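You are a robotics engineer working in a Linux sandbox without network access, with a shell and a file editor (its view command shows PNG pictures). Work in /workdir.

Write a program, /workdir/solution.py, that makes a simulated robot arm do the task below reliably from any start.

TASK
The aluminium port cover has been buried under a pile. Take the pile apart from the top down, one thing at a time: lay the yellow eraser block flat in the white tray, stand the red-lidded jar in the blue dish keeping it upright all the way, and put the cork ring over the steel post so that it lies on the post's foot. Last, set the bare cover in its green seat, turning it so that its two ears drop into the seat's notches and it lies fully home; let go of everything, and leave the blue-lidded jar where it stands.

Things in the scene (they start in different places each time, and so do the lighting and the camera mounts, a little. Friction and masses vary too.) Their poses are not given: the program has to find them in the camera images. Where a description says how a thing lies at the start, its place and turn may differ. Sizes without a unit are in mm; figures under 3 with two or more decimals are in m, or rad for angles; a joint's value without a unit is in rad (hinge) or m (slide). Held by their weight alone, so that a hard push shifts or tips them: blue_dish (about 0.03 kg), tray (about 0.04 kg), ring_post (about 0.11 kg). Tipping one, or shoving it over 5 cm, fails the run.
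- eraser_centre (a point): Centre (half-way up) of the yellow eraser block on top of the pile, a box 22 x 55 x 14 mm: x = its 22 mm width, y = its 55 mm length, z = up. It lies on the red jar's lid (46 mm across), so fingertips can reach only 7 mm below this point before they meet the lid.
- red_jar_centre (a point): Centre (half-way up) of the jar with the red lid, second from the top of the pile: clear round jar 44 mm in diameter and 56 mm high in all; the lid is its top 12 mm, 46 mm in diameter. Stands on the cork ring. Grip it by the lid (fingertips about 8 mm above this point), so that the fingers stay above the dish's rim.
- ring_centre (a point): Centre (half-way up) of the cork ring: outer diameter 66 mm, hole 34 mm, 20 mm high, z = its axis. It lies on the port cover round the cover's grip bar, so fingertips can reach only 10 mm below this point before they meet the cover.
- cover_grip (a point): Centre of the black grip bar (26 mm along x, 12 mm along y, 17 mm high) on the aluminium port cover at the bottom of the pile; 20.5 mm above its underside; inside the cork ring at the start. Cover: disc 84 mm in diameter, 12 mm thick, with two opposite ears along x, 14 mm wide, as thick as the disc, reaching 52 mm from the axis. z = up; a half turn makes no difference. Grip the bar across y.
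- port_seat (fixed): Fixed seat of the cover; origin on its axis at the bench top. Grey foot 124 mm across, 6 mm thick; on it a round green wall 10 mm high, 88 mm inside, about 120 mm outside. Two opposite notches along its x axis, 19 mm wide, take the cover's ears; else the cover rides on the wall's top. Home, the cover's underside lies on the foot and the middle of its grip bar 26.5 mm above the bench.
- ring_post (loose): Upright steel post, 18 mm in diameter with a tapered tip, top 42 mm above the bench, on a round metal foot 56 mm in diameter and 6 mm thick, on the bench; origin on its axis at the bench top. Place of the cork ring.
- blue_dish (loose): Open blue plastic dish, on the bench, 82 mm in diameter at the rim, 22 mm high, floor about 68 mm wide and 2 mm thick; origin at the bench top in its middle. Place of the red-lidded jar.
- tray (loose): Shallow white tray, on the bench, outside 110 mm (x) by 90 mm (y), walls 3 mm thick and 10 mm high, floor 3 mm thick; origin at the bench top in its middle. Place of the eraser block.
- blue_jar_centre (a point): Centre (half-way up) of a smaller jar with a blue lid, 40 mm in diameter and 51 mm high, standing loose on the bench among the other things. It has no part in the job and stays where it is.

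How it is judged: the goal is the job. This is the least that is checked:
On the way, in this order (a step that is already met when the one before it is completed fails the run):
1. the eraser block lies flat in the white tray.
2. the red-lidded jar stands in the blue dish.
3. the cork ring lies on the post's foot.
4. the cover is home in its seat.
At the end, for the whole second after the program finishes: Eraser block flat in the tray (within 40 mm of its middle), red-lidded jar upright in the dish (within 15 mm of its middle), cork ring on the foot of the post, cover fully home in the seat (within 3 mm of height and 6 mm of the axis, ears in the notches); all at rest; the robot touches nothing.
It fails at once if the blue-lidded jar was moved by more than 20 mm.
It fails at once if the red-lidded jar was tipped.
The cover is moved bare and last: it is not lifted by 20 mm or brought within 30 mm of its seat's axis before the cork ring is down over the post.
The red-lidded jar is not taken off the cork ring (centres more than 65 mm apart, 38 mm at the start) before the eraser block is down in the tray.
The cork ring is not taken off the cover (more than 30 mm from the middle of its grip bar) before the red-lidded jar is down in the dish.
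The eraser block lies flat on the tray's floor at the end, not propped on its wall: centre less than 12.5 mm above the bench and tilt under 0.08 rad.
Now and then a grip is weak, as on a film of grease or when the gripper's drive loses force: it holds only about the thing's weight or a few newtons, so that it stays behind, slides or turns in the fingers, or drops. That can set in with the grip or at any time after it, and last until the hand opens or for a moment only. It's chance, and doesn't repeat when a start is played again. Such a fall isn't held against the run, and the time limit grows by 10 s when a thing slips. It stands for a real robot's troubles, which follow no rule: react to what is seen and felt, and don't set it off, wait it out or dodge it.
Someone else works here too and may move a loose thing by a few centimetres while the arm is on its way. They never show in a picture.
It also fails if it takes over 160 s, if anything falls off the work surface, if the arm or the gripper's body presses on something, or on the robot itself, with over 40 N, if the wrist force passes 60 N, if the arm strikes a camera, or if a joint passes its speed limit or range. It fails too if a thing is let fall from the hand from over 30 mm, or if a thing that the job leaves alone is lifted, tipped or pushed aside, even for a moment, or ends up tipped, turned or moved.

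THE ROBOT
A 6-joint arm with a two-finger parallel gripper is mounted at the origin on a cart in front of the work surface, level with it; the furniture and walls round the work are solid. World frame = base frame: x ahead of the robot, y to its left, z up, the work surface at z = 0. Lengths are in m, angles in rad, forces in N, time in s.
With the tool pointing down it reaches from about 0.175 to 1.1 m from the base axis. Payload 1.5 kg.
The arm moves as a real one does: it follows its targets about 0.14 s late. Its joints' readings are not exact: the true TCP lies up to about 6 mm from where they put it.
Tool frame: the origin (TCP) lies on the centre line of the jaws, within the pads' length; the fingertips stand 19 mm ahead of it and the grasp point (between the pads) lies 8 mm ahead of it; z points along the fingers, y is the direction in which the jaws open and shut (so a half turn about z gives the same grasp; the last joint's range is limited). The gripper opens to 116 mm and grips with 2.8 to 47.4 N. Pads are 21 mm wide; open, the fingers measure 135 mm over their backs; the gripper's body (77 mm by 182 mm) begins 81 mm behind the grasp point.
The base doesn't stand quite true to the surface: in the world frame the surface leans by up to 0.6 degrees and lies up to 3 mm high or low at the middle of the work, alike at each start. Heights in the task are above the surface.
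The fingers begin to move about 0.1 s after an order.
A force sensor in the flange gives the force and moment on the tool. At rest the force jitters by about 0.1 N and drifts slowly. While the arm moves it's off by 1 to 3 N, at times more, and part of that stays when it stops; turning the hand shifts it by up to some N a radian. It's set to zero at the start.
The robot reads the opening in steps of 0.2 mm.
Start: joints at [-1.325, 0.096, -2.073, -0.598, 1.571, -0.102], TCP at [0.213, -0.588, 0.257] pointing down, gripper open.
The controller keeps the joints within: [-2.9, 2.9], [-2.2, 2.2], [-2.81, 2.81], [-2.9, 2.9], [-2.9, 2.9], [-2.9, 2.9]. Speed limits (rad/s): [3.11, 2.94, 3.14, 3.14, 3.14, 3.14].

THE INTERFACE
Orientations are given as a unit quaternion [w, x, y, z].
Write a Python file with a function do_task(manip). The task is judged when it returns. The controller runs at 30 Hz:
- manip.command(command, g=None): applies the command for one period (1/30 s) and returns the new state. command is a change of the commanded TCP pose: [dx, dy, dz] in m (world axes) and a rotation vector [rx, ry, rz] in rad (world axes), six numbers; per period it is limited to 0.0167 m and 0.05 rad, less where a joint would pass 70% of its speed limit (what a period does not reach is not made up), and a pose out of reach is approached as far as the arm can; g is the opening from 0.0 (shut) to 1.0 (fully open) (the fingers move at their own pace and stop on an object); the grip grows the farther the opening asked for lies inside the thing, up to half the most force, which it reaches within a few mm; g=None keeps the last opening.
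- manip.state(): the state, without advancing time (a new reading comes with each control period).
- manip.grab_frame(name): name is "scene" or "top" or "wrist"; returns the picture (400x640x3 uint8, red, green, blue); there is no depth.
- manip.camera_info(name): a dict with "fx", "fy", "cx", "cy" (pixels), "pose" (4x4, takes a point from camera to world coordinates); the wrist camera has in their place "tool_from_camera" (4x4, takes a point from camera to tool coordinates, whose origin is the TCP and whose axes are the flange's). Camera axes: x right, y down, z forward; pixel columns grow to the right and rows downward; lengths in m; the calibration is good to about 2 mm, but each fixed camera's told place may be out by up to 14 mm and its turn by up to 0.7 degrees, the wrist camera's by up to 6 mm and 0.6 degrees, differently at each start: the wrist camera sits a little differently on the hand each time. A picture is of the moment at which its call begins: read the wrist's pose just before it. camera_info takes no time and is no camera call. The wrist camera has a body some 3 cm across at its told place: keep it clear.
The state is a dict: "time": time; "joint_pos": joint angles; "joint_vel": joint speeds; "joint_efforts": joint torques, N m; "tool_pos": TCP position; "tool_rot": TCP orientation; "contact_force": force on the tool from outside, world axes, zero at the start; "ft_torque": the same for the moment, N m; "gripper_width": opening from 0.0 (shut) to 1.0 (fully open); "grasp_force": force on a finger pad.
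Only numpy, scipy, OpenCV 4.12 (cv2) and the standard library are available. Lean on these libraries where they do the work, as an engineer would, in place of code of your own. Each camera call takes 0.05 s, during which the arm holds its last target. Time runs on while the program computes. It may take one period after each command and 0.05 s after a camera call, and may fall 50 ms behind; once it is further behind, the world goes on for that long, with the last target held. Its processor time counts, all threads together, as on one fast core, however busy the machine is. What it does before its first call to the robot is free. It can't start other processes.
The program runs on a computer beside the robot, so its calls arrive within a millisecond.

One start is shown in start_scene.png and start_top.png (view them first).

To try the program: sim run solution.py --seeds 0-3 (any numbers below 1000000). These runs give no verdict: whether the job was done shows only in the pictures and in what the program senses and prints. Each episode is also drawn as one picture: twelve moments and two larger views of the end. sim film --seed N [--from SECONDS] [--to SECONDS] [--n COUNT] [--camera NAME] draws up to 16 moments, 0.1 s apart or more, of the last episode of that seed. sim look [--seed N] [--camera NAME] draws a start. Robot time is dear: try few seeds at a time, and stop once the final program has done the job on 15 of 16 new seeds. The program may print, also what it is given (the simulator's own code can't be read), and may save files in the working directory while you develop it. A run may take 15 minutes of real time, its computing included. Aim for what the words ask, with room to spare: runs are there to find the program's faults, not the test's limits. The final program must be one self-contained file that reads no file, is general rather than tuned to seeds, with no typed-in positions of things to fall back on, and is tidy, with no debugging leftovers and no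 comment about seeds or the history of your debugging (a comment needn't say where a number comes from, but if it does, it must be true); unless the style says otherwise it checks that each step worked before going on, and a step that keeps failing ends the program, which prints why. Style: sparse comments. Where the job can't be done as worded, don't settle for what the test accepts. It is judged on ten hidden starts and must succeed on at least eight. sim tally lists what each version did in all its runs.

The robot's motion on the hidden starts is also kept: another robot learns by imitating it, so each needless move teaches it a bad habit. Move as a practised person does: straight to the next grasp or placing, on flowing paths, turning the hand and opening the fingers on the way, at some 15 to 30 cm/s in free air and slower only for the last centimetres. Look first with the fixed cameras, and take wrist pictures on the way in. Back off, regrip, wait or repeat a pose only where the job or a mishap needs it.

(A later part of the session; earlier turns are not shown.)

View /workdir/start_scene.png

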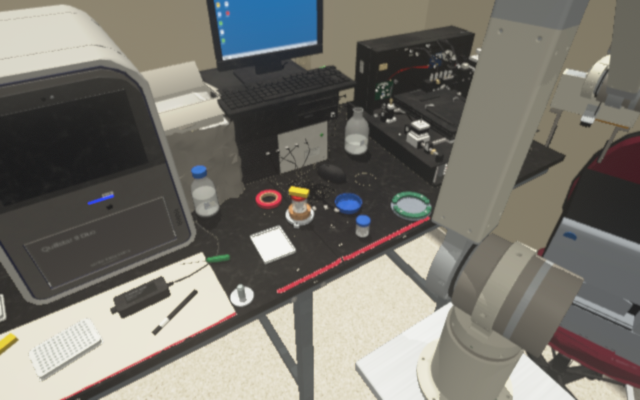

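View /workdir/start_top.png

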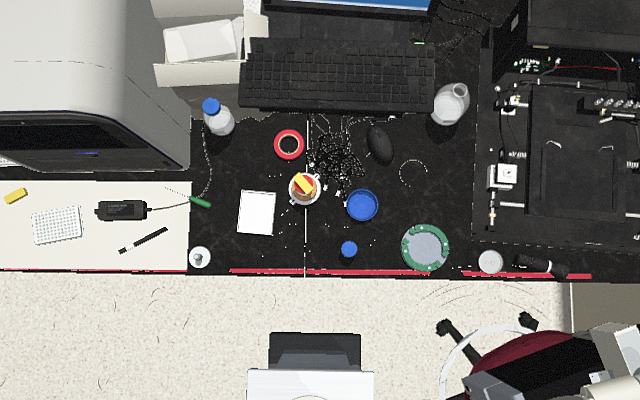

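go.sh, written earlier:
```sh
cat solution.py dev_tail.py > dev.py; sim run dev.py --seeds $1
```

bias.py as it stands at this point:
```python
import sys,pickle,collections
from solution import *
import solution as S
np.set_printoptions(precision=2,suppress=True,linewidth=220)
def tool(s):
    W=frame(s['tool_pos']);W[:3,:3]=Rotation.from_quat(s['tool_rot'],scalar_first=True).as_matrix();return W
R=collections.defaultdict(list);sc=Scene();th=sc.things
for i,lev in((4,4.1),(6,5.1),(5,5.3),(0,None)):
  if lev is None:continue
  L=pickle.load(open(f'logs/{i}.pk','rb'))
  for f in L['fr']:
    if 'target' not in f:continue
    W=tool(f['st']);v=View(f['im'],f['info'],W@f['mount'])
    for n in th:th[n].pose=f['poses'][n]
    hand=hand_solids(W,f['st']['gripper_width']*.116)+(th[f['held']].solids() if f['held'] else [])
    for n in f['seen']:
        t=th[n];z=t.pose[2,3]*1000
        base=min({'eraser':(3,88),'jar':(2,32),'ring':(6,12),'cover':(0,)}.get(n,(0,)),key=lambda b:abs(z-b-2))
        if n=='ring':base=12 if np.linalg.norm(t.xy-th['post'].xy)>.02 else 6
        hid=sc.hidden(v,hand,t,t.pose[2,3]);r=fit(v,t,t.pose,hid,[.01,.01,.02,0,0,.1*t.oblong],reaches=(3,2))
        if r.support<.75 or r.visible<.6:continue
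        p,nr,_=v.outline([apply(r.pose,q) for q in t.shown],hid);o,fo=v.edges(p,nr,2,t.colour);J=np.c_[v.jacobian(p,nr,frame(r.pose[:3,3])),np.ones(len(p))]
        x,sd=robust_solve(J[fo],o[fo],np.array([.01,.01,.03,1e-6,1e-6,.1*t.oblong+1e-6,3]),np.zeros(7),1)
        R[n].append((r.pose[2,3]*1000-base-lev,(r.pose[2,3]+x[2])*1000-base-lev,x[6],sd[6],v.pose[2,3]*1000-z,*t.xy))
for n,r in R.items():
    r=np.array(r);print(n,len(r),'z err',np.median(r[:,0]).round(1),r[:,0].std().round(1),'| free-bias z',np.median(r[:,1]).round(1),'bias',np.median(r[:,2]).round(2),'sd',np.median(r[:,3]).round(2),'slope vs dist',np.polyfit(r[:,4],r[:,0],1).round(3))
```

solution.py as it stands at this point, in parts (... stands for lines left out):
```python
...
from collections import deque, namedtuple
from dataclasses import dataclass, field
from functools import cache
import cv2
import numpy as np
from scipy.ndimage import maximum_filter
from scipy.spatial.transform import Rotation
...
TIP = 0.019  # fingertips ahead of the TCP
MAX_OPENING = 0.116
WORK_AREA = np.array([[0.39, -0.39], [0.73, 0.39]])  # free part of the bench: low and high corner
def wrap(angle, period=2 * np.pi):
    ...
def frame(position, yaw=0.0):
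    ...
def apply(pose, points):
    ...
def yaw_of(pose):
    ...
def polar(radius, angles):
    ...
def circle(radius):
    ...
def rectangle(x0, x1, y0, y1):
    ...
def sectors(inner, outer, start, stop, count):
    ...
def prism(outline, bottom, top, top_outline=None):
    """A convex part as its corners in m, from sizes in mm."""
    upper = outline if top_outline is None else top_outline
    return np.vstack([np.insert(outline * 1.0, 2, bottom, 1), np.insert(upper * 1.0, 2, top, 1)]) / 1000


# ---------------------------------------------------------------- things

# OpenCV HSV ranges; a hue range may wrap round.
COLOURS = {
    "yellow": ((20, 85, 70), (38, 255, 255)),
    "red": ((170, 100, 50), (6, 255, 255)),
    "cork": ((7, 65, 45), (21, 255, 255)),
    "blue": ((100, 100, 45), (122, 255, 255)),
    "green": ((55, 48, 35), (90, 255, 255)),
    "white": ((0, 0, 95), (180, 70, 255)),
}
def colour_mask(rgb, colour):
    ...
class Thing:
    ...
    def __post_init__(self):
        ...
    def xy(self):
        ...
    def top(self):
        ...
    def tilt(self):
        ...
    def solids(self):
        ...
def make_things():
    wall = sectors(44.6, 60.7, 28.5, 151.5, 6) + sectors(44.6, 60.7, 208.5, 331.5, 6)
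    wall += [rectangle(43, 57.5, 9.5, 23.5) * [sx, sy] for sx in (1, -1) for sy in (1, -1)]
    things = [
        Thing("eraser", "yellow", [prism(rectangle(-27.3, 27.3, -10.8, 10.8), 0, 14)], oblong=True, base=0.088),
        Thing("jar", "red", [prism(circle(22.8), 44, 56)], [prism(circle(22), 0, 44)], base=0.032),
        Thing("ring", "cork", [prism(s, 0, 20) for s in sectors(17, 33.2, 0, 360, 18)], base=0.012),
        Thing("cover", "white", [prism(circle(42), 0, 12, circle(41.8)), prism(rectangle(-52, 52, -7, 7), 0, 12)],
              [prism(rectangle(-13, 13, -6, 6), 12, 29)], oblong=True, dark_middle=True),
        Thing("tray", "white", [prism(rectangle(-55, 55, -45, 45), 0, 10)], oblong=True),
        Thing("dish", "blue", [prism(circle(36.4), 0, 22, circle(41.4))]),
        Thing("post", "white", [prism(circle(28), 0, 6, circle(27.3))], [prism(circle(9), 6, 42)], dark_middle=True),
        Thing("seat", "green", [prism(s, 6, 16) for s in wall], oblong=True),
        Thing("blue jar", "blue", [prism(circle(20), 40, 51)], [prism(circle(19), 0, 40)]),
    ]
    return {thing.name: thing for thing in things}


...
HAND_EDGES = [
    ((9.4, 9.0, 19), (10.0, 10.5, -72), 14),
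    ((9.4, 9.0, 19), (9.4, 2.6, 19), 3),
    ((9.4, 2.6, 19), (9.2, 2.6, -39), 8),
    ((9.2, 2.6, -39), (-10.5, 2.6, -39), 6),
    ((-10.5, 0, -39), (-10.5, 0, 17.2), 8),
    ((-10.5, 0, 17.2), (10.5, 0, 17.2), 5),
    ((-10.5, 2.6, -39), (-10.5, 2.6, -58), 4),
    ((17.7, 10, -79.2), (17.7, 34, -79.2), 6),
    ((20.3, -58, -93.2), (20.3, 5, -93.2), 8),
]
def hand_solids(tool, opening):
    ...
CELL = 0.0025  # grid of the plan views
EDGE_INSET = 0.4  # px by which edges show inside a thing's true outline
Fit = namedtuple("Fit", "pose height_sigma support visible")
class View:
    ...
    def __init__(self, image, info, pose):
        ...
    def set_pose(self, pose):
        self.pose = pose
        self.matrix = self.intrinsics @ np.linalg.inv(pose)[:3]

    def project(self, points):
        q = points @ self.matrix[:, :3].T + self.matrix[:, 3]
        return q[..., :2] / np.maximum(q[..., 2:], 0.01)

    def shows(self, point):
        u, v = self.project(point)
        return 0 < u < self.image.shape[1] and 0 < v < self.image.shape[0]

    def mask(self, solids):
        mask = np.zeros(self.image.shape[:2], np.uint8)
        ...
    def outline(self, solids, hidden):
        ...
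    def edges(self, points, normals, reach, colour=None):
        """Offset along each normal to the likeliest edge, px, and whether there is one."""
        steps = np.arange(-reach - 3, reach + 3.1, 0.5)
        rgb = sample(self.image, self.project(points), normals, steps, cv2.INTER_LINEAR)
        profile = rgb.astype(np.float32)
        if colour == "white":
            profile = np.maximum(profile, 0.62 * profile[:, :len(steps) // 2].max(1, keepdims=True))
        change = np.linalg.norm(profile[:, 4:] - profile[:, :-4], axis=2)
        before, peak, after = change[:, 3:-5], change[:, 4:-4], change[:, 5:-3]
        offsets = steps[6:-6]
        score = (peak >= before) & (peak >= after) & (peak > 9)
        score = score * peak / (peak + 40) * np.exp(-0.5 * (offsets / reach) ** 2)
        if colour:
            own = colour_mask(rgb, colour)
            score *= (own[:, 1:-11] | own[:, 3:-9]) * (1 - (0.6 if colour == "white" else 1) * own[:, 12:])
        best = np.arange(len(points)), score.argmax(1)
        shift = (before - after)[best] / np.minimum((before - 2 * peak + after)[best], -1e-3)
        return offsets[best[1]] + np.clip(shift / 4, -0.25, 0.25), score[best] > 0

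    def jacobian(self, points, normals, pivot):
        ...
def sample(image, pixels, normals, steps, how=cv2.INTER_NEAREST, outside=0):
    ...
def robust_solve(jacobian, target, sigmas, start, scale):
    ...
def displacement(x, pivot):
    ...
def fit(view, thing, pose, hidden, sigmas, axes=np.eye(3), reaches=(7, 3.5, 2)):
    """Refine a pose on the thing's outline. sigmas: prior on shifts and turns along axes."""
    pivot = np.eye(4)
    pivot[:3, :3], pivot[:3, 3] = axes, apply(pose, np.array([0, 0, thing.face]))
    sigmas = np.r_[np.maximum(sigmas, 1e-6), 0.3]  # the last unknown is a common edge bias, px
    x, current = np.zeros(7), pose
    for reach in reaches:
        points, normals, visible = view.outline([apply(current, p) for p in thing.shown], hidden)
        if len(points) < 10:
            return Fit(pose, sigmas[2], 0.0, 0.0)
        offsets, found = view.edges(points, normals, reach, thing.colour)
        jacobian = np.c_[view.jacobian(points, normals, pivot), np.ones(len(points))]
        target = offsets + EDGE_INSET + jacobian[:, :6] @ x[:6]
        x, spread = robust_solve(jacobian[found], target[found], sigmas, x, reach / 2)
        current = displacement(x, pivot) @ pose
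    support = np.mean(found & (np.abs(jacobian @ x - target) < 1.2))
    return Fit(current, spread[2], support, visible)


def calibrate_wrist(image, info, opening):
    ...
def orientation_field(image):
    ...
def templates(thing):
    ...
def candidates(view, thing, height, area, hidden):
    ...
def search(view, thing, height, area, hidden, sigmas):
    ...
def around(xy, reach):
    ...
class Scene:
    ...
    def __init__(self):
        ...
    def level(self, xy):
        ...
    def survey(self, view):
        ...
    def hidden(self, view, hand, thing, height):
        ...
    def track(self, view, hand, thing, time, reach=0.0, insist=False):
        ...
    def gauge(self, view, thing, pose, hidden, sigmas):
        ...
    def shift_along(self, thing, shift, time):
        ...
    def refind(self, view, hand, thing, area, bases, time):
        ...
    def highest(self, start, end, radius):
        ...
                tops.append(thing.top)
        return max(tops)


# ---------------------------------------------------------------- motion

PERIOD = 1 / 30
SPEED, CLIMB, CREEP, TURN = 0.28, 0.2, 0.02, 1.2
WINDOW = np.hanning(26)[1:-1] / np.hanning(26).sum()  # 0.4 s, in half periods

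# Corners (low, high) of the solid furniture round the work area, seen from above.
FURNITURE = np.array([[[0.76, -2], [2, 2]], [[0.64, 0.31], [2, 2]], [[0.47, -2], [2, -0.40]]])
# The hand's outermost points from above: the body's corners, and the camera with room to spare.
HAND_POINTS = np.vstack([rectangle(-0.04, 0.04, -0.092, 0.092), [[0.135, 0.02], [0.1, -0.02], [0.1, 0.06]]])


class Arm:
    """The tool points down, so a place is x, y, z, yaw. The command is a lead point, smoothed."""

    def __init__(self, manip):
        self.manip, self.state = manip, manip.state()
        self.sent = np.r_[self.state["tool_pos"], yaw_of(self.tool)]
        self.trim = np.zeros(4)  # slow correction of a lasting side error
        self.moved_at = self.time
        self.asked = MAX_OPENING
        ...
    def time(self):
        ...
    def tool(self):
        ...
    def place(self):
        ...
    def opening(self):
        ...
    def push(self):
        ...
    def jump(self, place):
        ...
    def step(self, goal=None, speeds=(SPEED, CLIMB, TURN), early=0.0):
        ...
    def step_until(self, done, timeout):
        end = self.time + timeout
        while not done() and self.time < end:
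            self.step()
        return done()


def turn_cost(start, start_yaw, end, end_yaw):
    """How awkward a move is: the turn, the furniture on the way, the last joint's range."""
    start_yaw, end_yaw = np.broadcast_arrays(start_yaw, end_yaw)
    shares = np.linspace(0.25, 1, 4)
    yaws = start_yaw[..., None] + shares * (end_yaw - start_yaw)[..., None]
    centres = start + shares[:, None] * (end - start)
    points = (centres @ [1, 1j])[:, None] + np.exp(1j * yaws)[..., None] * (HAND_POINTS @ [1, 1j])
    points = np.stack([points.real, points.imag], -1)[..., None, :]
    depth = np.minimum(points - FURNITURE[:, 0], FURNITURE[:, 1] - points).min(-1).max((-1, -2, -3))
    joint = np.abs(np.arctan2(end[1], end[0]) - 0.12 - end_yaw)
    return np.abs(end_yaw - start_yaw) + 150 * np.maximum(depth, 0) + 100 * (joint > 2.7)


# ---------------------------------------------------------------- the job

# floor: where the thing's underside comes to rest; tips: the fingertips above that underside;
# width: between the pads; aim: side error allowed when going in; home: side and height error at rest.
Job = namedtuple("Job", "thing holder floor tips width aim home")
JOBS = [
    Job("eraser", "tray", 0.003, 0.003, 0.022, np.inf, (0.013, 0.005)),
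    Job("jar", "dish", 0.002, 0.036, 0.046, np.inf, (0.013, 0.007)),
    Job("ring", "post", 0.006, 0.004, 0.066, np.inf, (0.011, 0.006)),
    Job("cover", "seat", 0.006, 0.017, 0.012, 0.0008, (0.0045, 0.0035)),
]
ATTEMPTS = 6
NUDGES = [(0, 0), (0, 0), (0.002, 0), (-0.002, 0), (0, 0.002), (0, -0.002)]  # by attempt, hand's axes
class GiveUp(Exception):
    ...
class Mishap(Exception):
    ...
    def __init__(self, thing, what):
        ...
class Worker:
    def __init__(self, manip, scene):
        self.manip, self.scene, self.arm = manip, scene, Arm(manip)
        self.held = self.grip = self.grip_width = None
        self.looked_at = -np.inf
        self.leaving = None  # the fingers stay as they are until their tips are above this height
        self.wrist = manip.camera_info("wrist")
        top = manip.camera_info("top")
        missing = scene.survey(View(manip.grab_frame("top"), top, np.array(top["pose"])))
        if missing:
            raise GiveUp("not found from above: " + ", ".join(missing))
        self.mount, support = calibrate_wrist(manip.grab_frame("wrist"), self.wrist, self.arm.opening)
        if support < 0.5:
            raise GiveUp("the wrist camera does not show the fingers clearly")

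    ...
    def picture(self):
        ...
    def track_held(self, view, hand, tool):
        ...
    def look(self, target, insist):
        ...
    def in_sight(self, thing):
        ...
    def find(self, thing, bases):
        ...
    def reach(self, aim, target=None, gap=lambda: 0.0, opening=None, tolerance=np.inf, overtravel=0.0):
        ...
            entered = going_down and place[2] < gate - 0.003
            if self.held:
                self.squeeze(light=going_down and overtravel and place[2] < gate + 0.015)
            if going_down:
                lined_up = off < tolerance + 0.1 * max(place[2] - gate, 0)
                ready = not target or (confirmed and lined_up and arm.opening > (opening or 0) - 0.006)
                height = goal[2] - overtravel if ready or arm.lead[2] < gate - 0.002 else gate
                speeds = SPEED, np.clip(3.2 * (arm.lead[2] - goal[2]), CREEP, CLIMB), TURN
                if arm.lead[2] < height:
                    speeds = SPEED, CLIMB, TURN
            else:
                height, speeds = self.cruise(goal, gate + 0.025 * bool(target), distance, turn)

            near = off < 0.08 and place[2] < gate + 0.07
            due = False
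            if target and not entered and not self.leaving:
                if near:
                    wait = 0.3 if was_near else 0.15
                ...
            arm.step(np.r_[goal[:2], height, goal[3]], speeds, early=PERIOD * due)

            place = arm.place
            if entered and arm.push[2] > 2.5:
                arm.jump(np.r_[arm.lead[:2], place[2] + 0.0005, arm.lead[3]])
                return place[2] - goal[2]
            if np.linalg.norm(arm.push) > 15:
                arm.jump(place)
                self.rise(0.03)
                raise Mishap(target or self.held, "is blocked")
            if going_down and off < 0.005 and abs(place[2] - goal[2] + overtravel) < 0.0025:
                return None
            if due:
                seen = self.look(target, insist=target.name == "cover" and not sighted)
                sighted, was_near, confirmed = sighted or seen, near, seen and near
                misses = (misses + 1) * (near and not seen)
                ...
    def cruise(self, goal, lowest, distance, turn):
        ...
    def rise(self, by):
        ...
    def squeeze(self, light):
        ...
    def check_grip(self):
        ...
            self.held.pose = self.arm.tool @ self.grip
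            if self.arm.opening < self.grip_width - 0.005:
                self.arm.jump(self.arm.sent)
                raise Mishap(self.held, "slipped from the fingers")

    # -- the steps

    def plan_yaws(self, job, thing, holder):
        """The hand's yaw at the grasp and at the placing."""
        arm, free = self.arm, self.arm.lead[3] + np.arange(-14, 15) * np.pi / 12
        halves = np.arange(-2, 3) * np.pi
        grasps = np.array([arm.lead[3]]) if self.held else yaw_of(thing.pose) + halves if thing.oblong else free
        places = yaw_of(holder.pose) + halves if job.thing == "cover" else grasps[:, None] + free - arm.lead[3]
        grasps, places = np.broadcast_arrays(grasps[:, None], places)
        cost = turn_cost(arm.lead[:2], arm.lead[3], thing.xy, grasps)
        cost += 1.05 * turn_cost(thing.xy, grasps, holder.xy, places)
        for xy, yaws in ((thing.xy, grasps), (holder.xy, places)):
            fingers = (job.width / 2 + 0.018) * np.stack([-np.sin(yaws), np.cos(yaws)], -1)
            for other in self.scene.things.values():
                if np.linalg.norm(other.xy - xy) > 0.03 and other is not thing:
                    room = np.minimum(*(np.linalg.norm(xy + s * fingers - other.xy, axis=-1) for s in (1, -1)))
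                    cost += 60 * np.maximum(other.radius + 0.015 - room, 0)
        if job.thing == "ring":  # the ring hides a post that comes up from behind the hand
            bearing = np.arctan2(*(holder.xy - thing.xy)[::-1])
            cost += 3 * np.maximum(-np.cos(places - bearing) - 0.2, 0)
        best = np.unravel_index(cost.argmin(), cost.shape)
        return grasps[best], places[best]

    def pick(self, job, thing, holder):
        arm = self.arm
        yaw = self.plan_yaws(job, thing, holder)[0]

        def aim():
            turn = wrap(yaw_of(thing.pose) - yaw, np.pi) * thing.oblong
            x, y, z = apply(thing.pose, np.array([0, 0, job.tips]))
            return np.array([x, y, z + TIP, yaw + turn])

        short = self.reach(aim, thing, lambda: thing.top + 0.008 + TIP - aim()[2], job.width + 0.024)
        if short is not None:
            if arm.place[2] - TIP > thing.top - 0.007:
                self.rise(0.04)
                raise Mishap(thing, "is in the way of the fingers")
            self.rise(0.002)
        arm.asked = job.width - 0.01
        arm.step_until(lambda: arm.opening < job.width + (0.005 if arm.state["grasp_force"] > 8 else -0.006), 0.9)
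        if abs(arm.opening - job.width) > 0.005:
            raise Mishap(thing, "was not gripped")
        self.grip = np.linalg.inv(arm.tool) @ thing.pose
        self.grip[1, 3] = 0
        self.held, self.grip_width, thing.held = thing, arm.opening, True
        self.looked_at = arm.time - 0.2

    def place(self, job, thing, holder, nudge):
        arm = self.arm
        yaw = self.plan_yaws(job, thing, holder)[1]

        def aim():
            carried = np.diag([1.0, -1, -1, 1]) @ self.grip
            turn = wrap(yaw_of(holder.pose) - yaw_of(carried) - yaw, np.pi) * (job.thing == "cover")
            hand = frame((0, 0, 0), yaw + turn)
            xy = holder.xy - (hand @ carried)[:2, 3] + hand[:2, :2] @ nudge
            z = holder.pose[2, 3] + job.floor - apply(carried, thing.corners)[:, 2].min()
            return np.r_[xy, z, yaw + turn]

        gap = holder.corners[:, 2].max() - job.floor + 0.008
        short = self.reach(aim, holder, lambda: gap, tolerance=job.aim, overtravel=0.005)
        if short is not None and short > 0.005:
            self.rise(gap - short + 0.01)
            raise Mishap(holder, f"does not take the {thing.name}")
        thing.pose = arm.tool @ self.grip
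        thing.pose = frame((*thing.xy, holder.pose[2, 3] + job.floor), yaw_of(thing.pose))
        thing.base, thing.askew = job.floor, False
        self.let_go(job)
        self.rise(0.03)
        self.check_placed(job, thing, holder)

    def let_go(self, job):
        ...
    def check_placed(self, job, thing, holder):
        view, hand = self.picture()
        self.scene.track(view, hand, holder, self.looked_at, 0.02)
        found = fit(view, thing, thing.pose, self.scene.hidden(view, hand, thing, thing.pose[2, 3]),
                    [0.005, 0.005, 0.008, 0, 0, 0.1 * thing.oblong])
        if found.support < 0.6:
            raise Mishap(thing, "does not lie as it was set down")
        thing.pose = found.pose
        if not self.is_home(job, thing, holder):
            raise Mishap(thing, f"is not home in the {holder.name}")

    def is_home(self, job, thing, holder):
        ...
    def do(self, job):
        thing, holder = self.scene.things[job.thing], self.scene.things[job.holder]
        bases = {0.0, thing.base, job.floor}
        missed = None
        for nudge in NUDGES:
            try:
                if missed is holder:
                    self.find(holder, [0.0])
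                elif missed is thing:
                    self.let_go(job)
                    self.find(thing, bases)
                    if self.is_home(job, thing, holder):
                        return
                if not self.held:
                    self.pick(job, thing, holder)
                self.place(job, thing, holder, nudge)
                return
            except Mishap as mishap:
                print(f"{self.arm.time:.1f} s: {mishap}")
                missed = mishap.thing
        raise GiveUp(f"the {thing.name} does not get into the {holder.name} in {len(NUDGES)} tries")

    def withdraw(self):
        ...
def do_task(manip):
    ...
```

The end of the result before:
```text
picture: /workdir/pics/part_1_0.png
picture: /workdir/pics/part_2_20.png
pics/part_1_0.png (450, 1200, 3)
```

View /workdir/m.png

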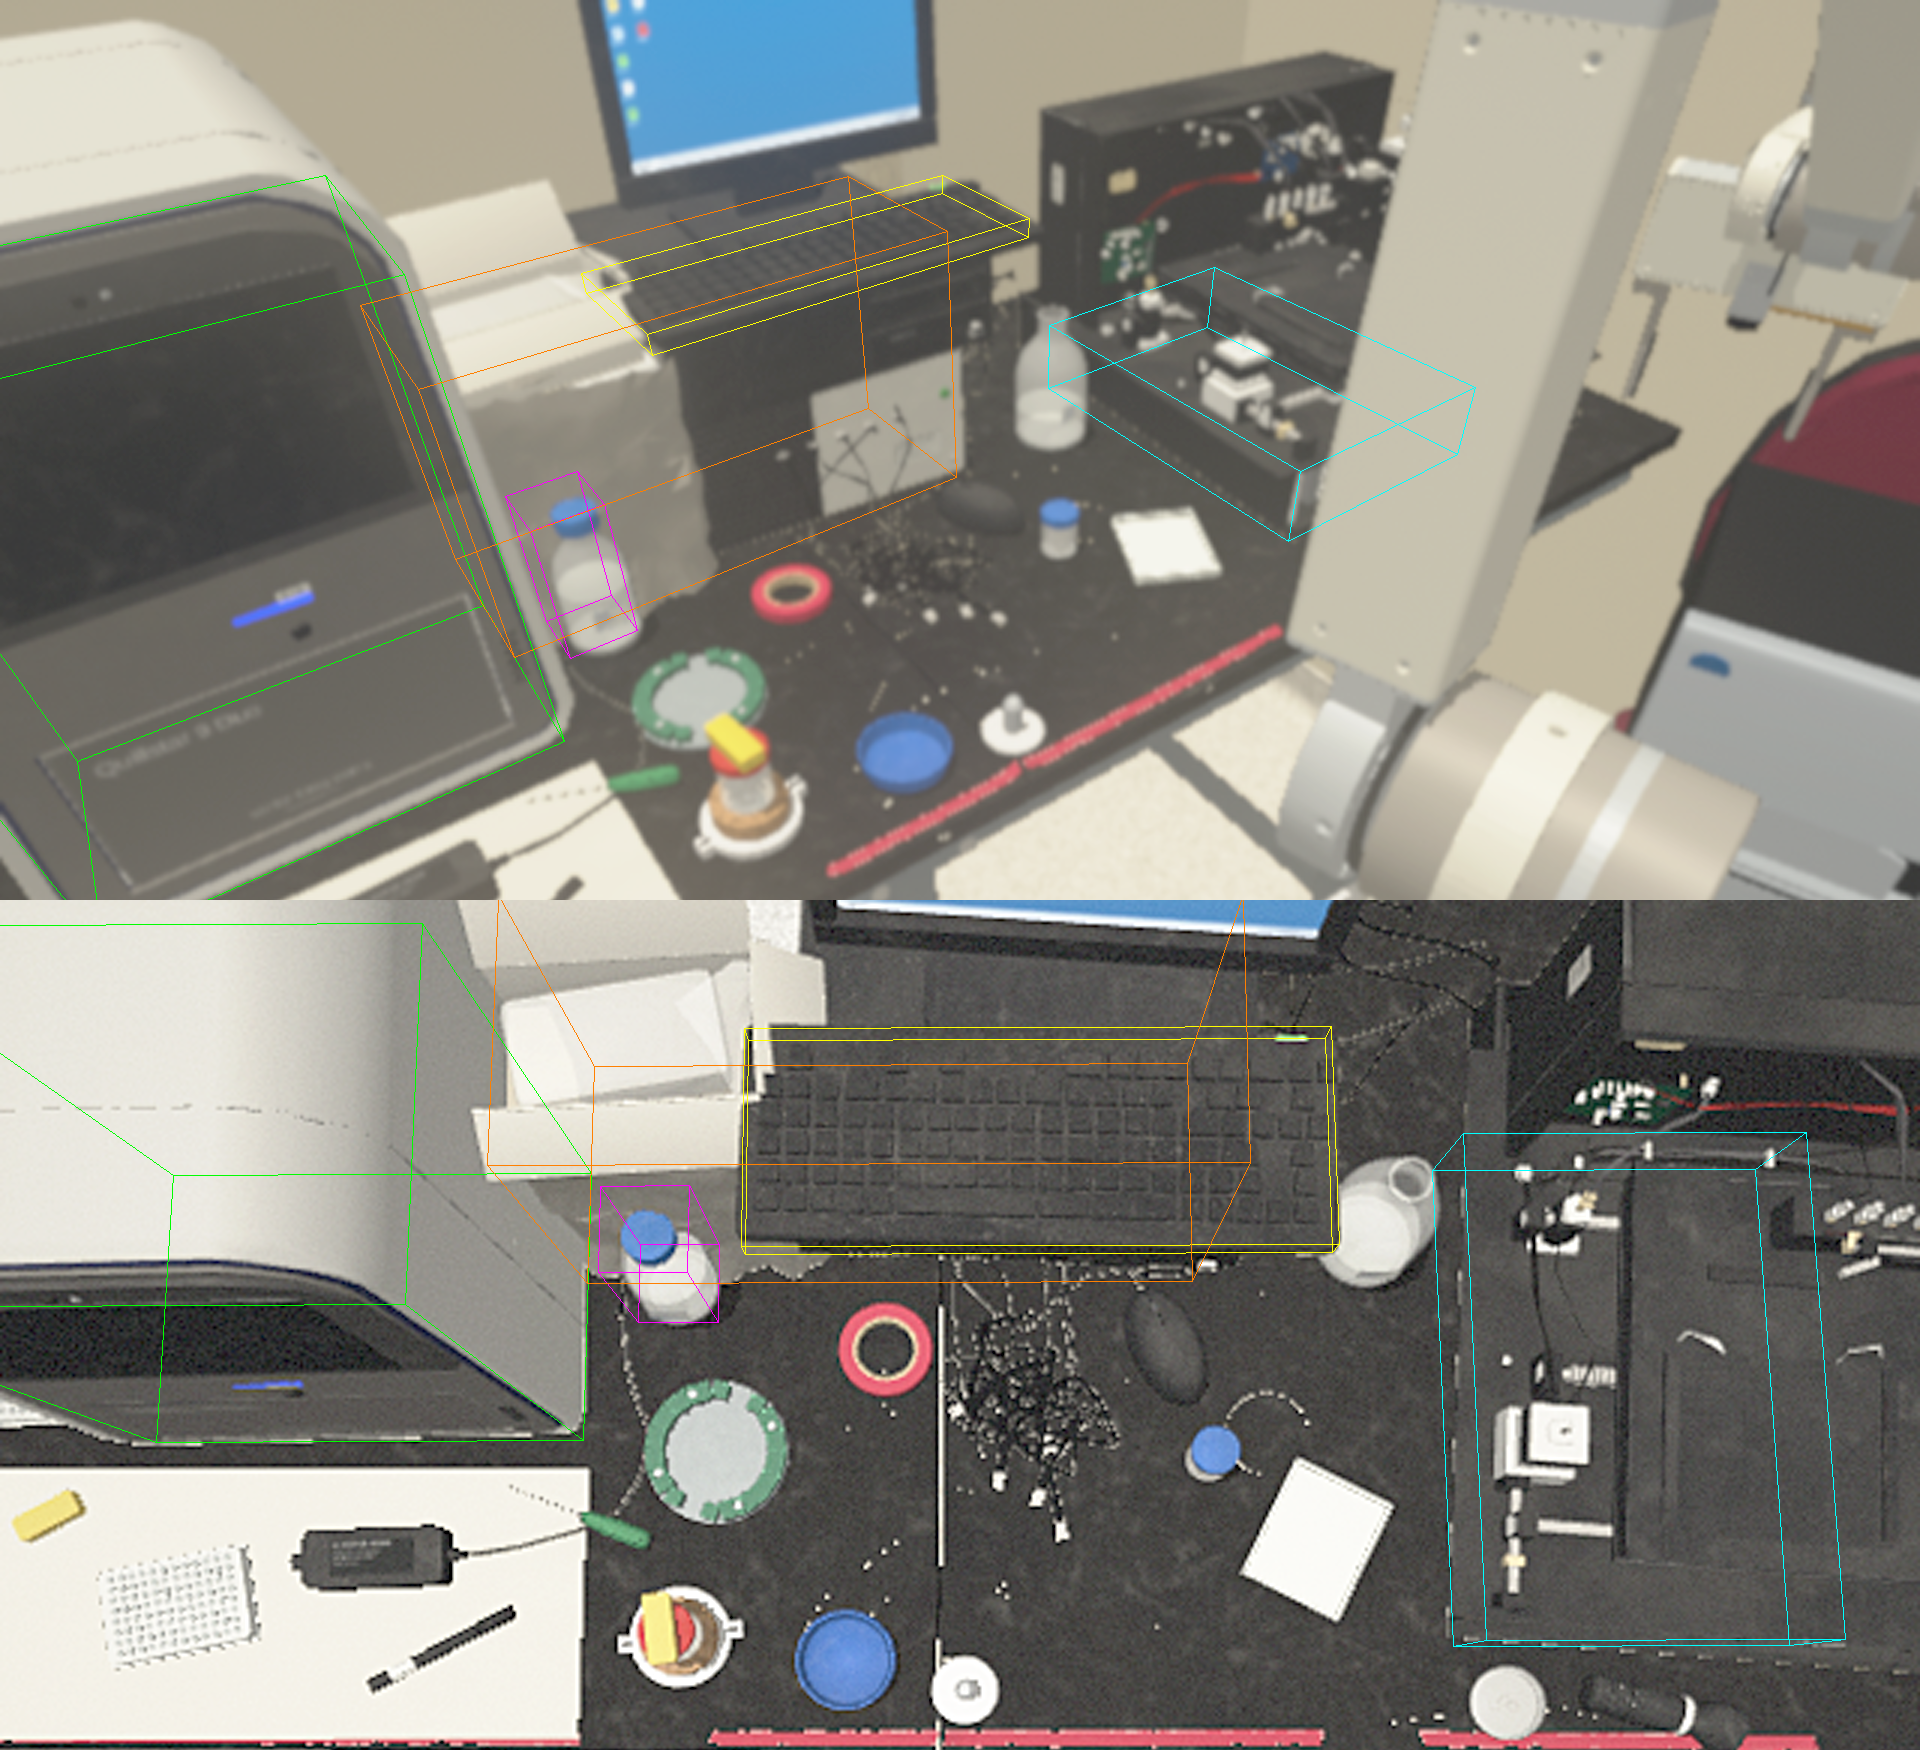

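```bash
cd /workdir; python3 - <<'E'
exec(open('ed.py').read())
between("# Corners (low, high) of the solid","\n\nclass Arm:",'''# The fixed furniture round the work area, as boxes (low and high corner) with some room to spare.
FURNITURE = np.array([
    [[0.79, -2, 0], [2, 2, 2]],  # computer, carton and flask
    [[0.72, -0.275, 0.3], [2, 0.165, 0.35]],  # overhanging keyboard
    [[0.745, 0.2, 0], [2, 2, 0.165]],  # wash bottle
    [[0.64, 0.315, 0], [2, 2, 2]],  # instrument
    [[0.46, -2, 0], [2, -0.4, 0.1]],  # optical table
    [[0.52, -2, 0], [2, -0.42, 0.2]],  # what stands on it
])
# The hand from above, as x + iy: the rim of its body, and the wrist camera.
HAND_RIM = np.array([x + 1j * y for x in (-0.039, 0, 0.039) for y in (-0.091, -0.045, 0.045, 0.091)]
                    + [0.1 + 0.019j, 0.08 + 0.04j, 0.08])
HAND_SPAN = np.array([0.073, 0.18])  # their heights over the TCP
''')
between("def turn_cost(","\n\n# ---------------------------------------------------------------- the job",'''def turn_cost(start, start_yaw, end, end_yaw, heights):
    """How awkward a move between two TCP heights is: the turn, the furniture, the last joint's range."""
    start_yaw, end_yaw = np.broadcast_arrays(start_yaw, end_yaw)
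    shares = np.array([0.25, 0.5, 0.75, 1])
    yaws = start_yaw[..., None] + shares * (end_yaw - start_yaw)[..., None]
    centres = (start + shares[:, None] * (end - start)) @ [1, 1j]
    rim = centres[:, None] + np.exp(1j * yaws)[..., None] * HAND_RIM
    x, y, (bottom, top) = rim.real, rim.imag, heights + HAND_SPAN
    depth = np.zeros(yaws.shape)
    for low, high in FURNITURE:
        if low[2] < top and high[2] > bottom:
            depth = np.maximum(depth, np.minimum(x - low[0], np.minimum(y - low[1], high[1] - y)).max(-1))
    joint = np.abs(np.arctan2(end[1], end[0]) - 0.12 - end_yaw)
    return np.abs(end_yaw - start_yaw) + 100 * (depth.max(-1) + depth[..., -1]) + 100 * (joint > 2.7)
''')
between("    def plan_yaws(","        for xy, yaws in ((thing.xy",'''    def yaws(self, job, thing, holder):
        """The hand's yaw at the grasp and at the placing, planned anew if the goal has moved."""
        goal = holder if self.held else thing
        if self.plan is None or self.plan[0] is not goal or np.linalg.norm(self.plan[1] - goal.xy) > 0.015:
            self.plan = goal, goal.xy.copy(), self.plan_yaws(job, thing, holder)
        return self.plan[2]

    def plan_yaws(self, job, thing, holder):
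        here, yaw = self.arm.lead[:2], self.arm.lead[3]
        turns, halves = np.arange(-14, 15) * np.pi / 12, np.arange(-2, 3) * np.pi
        grasps = np.array([yaw]) if self.held else yaw_of(thing.pose) + halves if thing.oblong else yaw + turns
        places = yaw_of(holder.pose) + halves if job.thing == "cover" else grasps[:, None] + turns
        hang = job.tips + TIP
        cost = turn_cost(here, yaw, thing.xy, grasps, np.array([thing.base + hang, thing.top + 0.045]))[:, None]
        grasps, places = np.broadcast_arrays(grasps[:, None], places)
        heights = np.array([job.floor, holder.top + 0.035]) + hang
        cost = cost + 1.05 * turn_cost(thing.xy, grasps, holder.xy, places, heights)
''')
rep('''                    cost += 60 * np.maximum(other.radius + 0.015 - room, 0)
''','''                    cost += 60 * np.maximum(other.radius + 0.015 - room, 0)
            for spot in self.blocked:
                cost += 10 * (np.linalg.norm(spot[:2] - xy) < 0.05) * (np.abs(wrap(yaws - spot[3], np.pi)) < 0.6)
''')
rep('''        yaw = self.plan_yaws(job, thing, holder)[0]

        def aim():
''','''
        def aim():
            yaw = self.yaws(job, thing, holder)[0]
''')
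rep('''        yaw = self.plan_yaws(job, thing, holder)[1]

        def aim():
''','''
        def aim():
            yaw = self.yaws(job, thing, holder)[1]
''')
rep("        self.looked_at = -np.inf\n","        self.looked_at = -np.inf\n        self.plan, self.blocked = None, []\n")
rep('''                arm.jump(place)
                self.rise(0.03)
                raise Mishap(target or self.held, "is blocked")''','''                self.blocked.append(place)
                arm.jump(place + [0, 0, 0.003, 0])
                self.rise(0.04)
                if target is None:
                    raise GiveUp("the arm ran into something")
                raise Mishap(target, "could not be reached: the hand met something")''')
rep("                missed = mishap.thing\n","                missed, self.plan = mishap.thing, None\n")
rep('''                speeds = SPEED, np.clip(3.2 * (arm.lead[2] - goal[2]), CREEP, CLIMB), TURN
                if arm.lead[2] < height:
                    speeds = SPEED, CLIMB, TURN
''','''                fastest = max(DESCENT, min(CLIMB, 3.2 * (arm.lead[2] - gate)))
                speeds = SPEED, np.clip(3.5 * (arm.lead[2] - goal[2]), CREEP, fastest), TURN
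''')
rep("SPEED, CLIMB, CREEP, TURN = 0.28, 0.2, 0.02, 1.2","SPEED, CLIMB, DESCENT, CREEP, TURN = 0.28, 0.2, 0.085, 0.02, 1.2")
rep("height, speeds = self.cruise(goal, gate + 0.025 * bool(target), distance, turn)","lead_in = np.clip(0.14 - gate, 0.008, 0.025) if target else 0.0\n                height, speeds = self.cruise(goal, gate + lead_in, distance, turn)")
rep("sectors(17, 33.2, 0, 360, 18)","sectors(17.2, 32.9, 0, 360, 18)")
rep("support = np.mean(found & (np.abs(jacobian @ x - target) < 1.2))","support = np.mean(found & (np.abs(jacobian @ x - target) < max(1.2, 0.001 * view.scale(pivot[:3, 3]))))")
rep("    def shows(self, point):","""    def scale(self, point):
        \"\"\"Pixels per metre at a point.\"\"\"
        return self.intrinsics[0, 0] / np.linalg.norm(point - self.pose[:3, 3])

    def shows(self, point):""")
save()
E
cat > plant.py <<'E'
import pickle,time,glob
from solution import *
import types
sc=Scene();th=sc.things;D=pickle.load(open('d/s0.pk','rb'));ti=D['top'][1]
for xy in((.70,.217),(.67,.2),(.69,0),(.6,-.34),(.65,-.25),(.45,.35)):
    ys=np.arange(-10,11)*np.pi/12;print(xy,(turn_cost(np.array(xy),ys,np.array(xy),ys,np.array([.025,.07]))).round(0).astype(int))
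# check supports after release, and top surveys, on logged runs
def tool(s):
    W=frame(s['tool_pos']);W[:3,:3]=Rotation.from_quat(s['tool_rot'],scalar_first=True).as_matrix();return W
for i in range(8,25):
    L=pickle.load(open(f'logs/{i}.pk','rb'));o=[];prev=None
    for f in L['fr'][2:]:
        if 'poses' in f and 'target' not in f and prev and prev.get('held'):
            W=tool(f['st']);v=View(f['im'],f['info'],W@f['mount']);t=th[prev['held']]
            for n in th:th[n].pose=f['poses'][n]
            r=fit(v,t,t.pose,sc.hidden(v,hand_solids(W,f['st']['gripper_width']*.116),t,t.pose[2,3]),[.005,.005,.008,0,0,.1*t.oblong]);o.append('%s %.2f'%(t.name,r.support))
        prev=f
    print(i,*o)
E
python3 plant.py; python3 bias.py | cut -c1-40
```

```text
(0.7, 0.217) [100   3   3   6   9   8   7   9   7   7   7   9   6   3   3   6   9   8
   7   9   7]
(0.67, 0.2) [100   0   0   3   3   3   2   3   1   3   4   3   0   0   0   3   3   3
   2   3   1]
(0.69, 0) [  0   0   0   0   0   0   0   0   0   0   0   0   0   0   0   0   0   0
   0   0 100]
(0.6, -0.34) [  8   6   7   8   8   6   4   6   8   8   6   8   8   6   4   0   0   0
 104 106 108]
(0.65, -0.25) [  0   0   0   0   0   0   0   0   0   0   0   0   0   0   0   0   0   0
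   0 100 100]
(0.45, 0.35) [100 100   0   0   0   0   0   0   0   0   0   0   0   0   0   0   0   0
   0   0   0]
8 eraser 0.97 jar 1.00 ring 0.98 cover 0.94
9 eraser 0.95 jar 1.00 ring 0.90 cover 0.99
10 eraser 0.94 jar 0.97 ring 0.95 cover 1.00
11 eraser 0.96 jar 0.98 ring 0.95 cover 0.98
12 eraser 0.98 jar 1.00 ring 0.93 cover 0.94 cover 0.95
13 eraser 0.94 jar 1.00 ring 0.99 cover 0.99
14 eraser 0.96 jar 1.00 ring 0.67 cover 0.95 cover 0.89 cover 0.96
15 eraser 0.72 jar 0.90 ring 0.97 cover 1.00
16 eraser 0.96 jar 1.00 ring 0.95 cover 0.97
17 eraser 0.95 jar 1.00 ring 0.96 cover 0.95
18 eraser 0.95 eraser 0.95 jar 1.00 ring 0.55 cover 0.97
19 eraser 0.97 jar 1.00 ring 0.98 cover 1.00
20 eraser 0.96 jar 1.00 ring 0.85 cover 1.00
21 eraser 0.94
22 eraser 0.97 jar 1.00 ring 0.95 cover 0.94
23 eraser 0.94 jar 1.00 ring 0.95 cover 0.91
24 eraser 0.97 jar 1.00 ring 0.93 cover 0.97
eraser 36 z err -1.1 2.4 | free-bias z -
cover 45 z err -0.9 1.0 | free-bias z -0
tray 45 z err -1.4 1.2 | free-bias z -2.
dish 44 z err 0.7 1.0 | free-bias z 0.4 
seat 23 z err -0.4 0.7 | free-bias z -0.
jar 31 z err 0.1 1.0 | free-bias z -3.4 
ring 19 z err -0.3 1.2 | free-bias z -0.
post 19 z err -0.8 2.3 | free-bias z -0.
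blue jar 5 z err -0.1 0.8 | free-bias z
```

```bash
cd /workdir; cat > dbg.py <<'E'
import sys,pickle
from solution import *
def tool(s):
    W=frame(s['tool_pos']);W[:3,:3]=Rotation.from_quat(s['tool_rot'],scalar_first=True).as_matrix();return W
sc=Scene();th=sc.things;O=[]
for a in sys.argv[1:]:
    n,i,tt=a.split(':');t=th[n];L=pickle.load(open(f'logs/{i}.pk','rb'));f=min([f for f in L['fr'] if 'poses' in f],key=lambda f:abs(f['st']['time']-float(tt)))
    W=tool(f['st']);v=View(f['im'],f['info'],W@f['mount'])
    for m in th:th[m].pose=f['poses'][m]
    h=sc.hidden(v,hand_solids(W,f['st']['gripper_width']*.116),t,t.pose[2,3]);r=fit(v,t,t.pose,h,[.005,.005,.008,0,0,.1*t.oblong]);P=r.pose;print(a,r.support,r.visible,(P-t.pose)[:3,3]*1000)
    c=v.project(P[:3,3]+[0,0,t.face/2]);k=4;M=np.array([[k,0,315-k*c[0]],[0,k,315-k*c[1]]]);im=f['im'][:,:,::-1].copy();im[~colour_mask(v.image,t.colour),0]+=40;b=cv2.warpAffine(im,M,(630,630),flags=cv2.INTER_CUBIC)
    p,nr,_=v.outline([apply(P,q) for q in t.shown],h);o,fo=v.edges(p,nr,3.5,t.colour)
    for u,nn,oo,ff in zip(v.project(p),nr,o,fo):
        cv2.circle(b,tuple(map(int,np.rint(M@[*u,1]))),1,(255,0,255),-1)
        if ff:cv2.circle(b,tuple(map(int,np.rint(M@[*(u+oo*nn),1]))),2,(0,255,0),-1)
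    O.append(b)
O+=[O[0]*0]*(-len(O)%3);cv2.imwrite('m.png',np.vstack([np.hstack(O[i:i+3]) for i in range(0,len(O),3)]))
E
python3 dbg.py ring:18:23.3 ring:14:19 eraser:15:8.3
```

View /workdir/m.png

```text
ring:18:23.3 0.547085201793722 0.8955823293172691 [ 1.19294713 -0.9205593  -1.64118893]
ring:14:19 0.672645739910314 0.892 [-0.08749013 -0.39311045  0.86697418]
eraser:15:8.3 0.7156862745098039 1.0 [-0.48629959 -0.27227262 -1.29325815]
```

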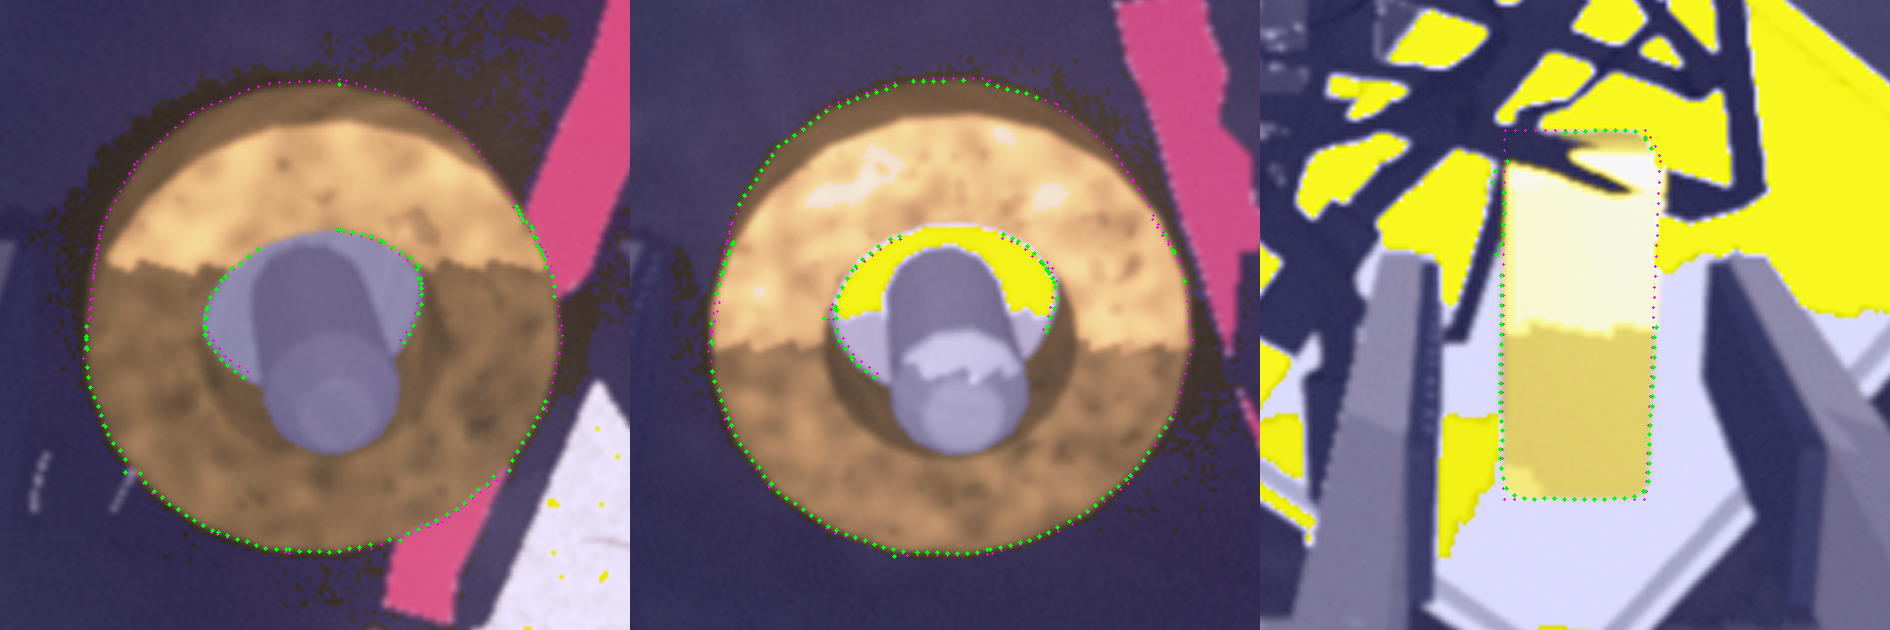

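```bash
cd /workdir; python3 - <<'E'
exec(open('ed.py').read())
rep('(7, 65, 45)','(7, 65, 62)');rep('(170, 100, 50)','(170, 100, 65)');rep('(100, 100, 45)','(100, 100, 55)');rep('(20, 85, 70)','(20, 85, 80)');rep('(55, 48, 35)','(55, 48, 42)')
rep('(0.6 if colour == "white" else 1)','(0.6 if colour == "white" else 0.85)')
rep('''        if found.support < 0.6:
            raise Mishap(thing, "does not lie''','''        if found.support < 0.5:
            raise Mishap(thing, "does not lie''')
save()
E
python3 plant.py | tail -17 | grep -o 'ring [0-9.]*' | xargs; python3 replay.py 12 17 18 19 20 22 23 24 | tail -14; sh go.sh 18,23,22,30,39,3
```

```text
ring 0.98 ring 0.90 ring 0.96 ring 0.96 ring 0.95 ring 0.98 ring 0.92 ring 0.98 ring 0.95 ring 0.97 ring 0.98 ring 0.98 ring 0.85 ring 0.96 ring 0.96 ring 0.95
22 3.57 eraser off 2 [1. 1. 1. 1. 1. 1.] [0.  0.  3.7 3.7 0.  3.7]
23 4.87 tray off 178 [1. 1. 1. 1. 1. 1.] [0.6 6.  1.8 0.4 1.8 0.6]
23 12.90 ring off 120 [1. 1. 1. 1. 1. 1.] [ 1.1  1.   1.1  1.   1.1 11.8]
24 3.29 eraser off 48 [1. 1. 1. 1. 1. 1.] [2.  2.6 2.1 4.  1.5 2.1]
24 5.61 tray off 76 [1. 1. 1. 1. 1. 1.] [0.1 0.1 0.  3.7 0.1 0.1]
24 5.79 tray off 31 [1. 1. 1. 1. 1. 1.] [0.3 0.3 3.9 0.3 0.3 0.3]
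eraser 144 ok 1.0 bad 0.201
tray 138 ok 1.0 bad 0.043
jar 120 ok 1.0 bad 0.008
dish 114 ok 0.99 bad 0.026
ring 138 ok 0.99 bad 0.014
post 108 ok 0.96 bad 0.0
cover 156 ok 0.98 bad 0.0
seat 210 ok 0.97 bad 0.0
seed 18: ran (25.78 s, 0.48 s of it while the program computed)
  peaks (forces smoothed over 0.04 s; joint_speed as a share of its limit): {'wrist_N': 14.31, 'joint_speed': 0.56}; upsets: ['tray was moved 35 mm at 5.0 s']
  printed:
      eraser: eraser@3.9:None tray@6.9:-0.0 | rel [ 0.3  0.1 -1.3] tilt 0.000 dyaw 0.372 grip [-1.9 -0.1 25. ]
      jar: jar@9.6:None dish@12.0:-1.4 | rel [ 1.1  0.1 -1. ] tilt 0.000 dyaw 0.001 grip [-1.4  0.2 57.4]
      ring: ring@14.2:None post@17.1:-0.5 | rel [ 1.1 -1.  -0.3] tilt 0.000 dyaw 0.000 grip [-0.8  0.1 23.6]
      cover: cover@19.4:None seat@23.4:1.6 | rel [ 0.2 -0.5  0.3] tilt 0.000 dyaw -0.003 grip [-0.9 -0.3 35.3]
    done
    log 27
seed 23: ran (27.71 s, 0.57 s of it while the program computed)
  peaks (forces smoothed over 0.04 s; joint_speed as a share of its limit): {'wrist_N': 15.76, 'joint_speed': 0.28}; upsets: ['tray was moved 27 mm at 2.8 s']
  printed:
      eraser: eraser@4.8:None tray@7.5:0.8 | rel [-0.8  0.1 -1.1] tilt 0.000 dyaw -0.579 grip [-1.1 -0.  24.7]
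      jar: jar@10.0:None dish@12.4:-2.7 | rel [ 1.2 -0.1 -0.9] tilt 0.000 dyaw -0.000 grip [-0.5  0.2 57.8]
      ring: ring@14.6:None post@17.8:-1.7 | rel [ 0.3 -0.4 -1.3] tilt 0.000 dyaw -0.000 grip [-0.2  0.2 24.8]
      cover: cover@20.7:None seat@25.4:-0.9 | rel [ 1.3 -1.  -0.6] tilt 0.000 dyaw -0.004 grip [-0.6 -0.1 37.3]
    done
    log 25
seed 22: ran (27.4 s, 0.42 s of it while the program computed)
  peaks (forces smoothed over 0.04 s; joint_speed as a share of its limit): {'wrist_N': 16.88, 'joint_speed': 0.4}
  printed:
      eraser: eraser@3.3:None tray@5.7:0.6 | rel [-1.   0.6 -0.9] tilt 0.000 dyaw -0.621 grip [-1.1 -0.2 24. ]
      jar: jar@8.2:None dish@11.4:-2.2 | rel [ 1.4  0.1 -0.9] tilt 0.000 dyaw 0.000 grip [-2.1  0.  58.7]
      ring: ring@14.4:None post@18.4:0.1 | rel [0.7 0.4 0.3] tilt 0.000 dyaw 0.000 grip [ 0.1  0.  24.3]
      cover: cover@22.0:None seat@25.1:0.3 | rel [ 0.9 -0.4  0.2] tilt 0.000 dyaw 0.003 grip [ 0.2 -0.  36.5]
    done
    log 26
seed 30: ran (32.52 s, 0.78 s of it while the program computed)
  peaks (forces smoothed over 0.04 s; joint_speed as a share of its limit): {'wrist_N': 23.71, 'joint_speed': 0.48}
  printed:
      eraser: eraser@3.5:None tray@5.8:2.4 | rel [-1.1 -1.1 -1.1] tilt 0.000 dyaw 0.358 grip [-1.2 -0.4 26.5]
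      jar: jar@8.2:None dish@10.9:-1.4 | rel [ 2.4  0.5 -1.6] tilt 0.000 dyaw 0.000 grip [-1.3  0.  57.6]
      ring: ring@13.1:None post@16.5:-2.2 | rel [-0.8 -0.  -2.3] tilt 0.000 dyaw -0.000 grip [ 1.6  0.1 23.6]
      cover: cover@19.5:None seat@22.7:2.0 | rel [4.8 2.2 7.3] tilt 0.000 dyaw -0.023 grip [-0.4  0.  34.9]
    23.1 s: the cover is not home in the seat
      found 23.2 cover [ 642.5 -285.9   18.9] base 13.8 askew True tilt 0.00
    24.8 s: the cover was not gripped
      found 25.1 cover [ 642.9 -286.7   18.3] base 13.2 askew True tilt 0.10
    26.9 s: the cover was not gripped
      found 27.3 cover [ 643.  -286.4   18.5] base 13.3 askew True tilt 0.10
    28.3 s: the cover slipped from the fingers
      found 28.7 cover [ 642.1 -285.6   24.1] base 18.9 askew True tilt 0.00
    30.3 s: the cover was not gripped
      found 30.7 cover [ 637.7 -286.2   12.7] base 6.0 askew False tilt 0.00
    done
    log 28 cover@24.4:None cover@26.5:None cover@27.7:None seat@28.3:EXC cover@29.9:None
seed 39: ran (29.94 s, 0.46 s of it while the program computed)
  peaks (forces smoothed over 0.04 s; joint_speed as a share of its limit): {'wrist_N': 18.21, 'joint_speed': 0.45}
  printed:
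      eraser: eraser@4.3:None tray@6.6:0.7 | rel [-1.2 -0.6 -0.7] tilt 0.000 dyaw 0.348 grip [-0.5 -0.1 23.8]
      jar: jar@9.1:None dish@12.7:None | rel [ 0.8 -0.5 -1.4] tilt 0.000 dyaw -0.000 grip [-0.6  0.1 57.3]
      ring: ring@16.0:None post@18.7:-0.4 | rel [2.2 0.5 0.5] tilt 0.000 dyaw -0.000 grip [ 1.1  0.1 24.3]
    22.4 s: the cover slipped from the fingers
      found 22.8 cover [521.7 159.3   4.9] base 0.0 askew False tilt 0.00
      cover: cover@21.6:None seat@22.4:EXC cover@24.0:None seat@27.6:1.0 | rel [ 0.9  0.3 -0.3] tilt 0.000 dyaw 0.000 grip [ 0.1 -0.3 36.4]
    done
    log 30
seed 3: ran (25.67 s, 0.51 s of it while the program computed)
  peaks (forces smoothed over 0.04 s; joint_speed as a share of its limit): {'wrist_N': 14.68, 'joint_speed': 0.58}; upsets: ['tray was moved 25 mm at 2.4 s']
  printed:
      eraser: eraser@4.3:None tray@7.0:-0.4 | rel [-0.2 -0.8 -1.3] tilt 0.000 dyaw 0.505 grip [-0.2 -0.1 23.5]
      jar: jar@9.5:None dish@12.0:-1.4 | rel [ 1.7  0.5 -0.7] tilt 0.000 dyaw 0.000 grip [-0.5  0.1 57.4]
      ring: ring@14.2:None post@17.1:-2.5 | rel [ 1.2  0.6 -2.3] tilt 0.000 dyaw -0.000 grip [ 0.8  0.1 24.1]
      cover: cover@20.1:None seat@23.4:0.7 | rel [ 0.6 -0.4  0.4] tilt 0.000 dyaw -0.001 grip [-0.3 -0.3 36.2]
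    done
    log 29
seed 3 drawn, picture: /workdir/pics/film_34_3.png
seed 18 drawn, picture: /workdir/pics/film_34_18.png
seed 22 drawn, picture: /workdir/pics/film_34_22.png
seed 23 drawn, picture: /workdir/pics/film_34_23.png
seed 30 drawn, picture: /workdir/pics/film_34_30.png
seed 39 drawn, picture: /workdir/pics/film_34_39.png
6 run
```

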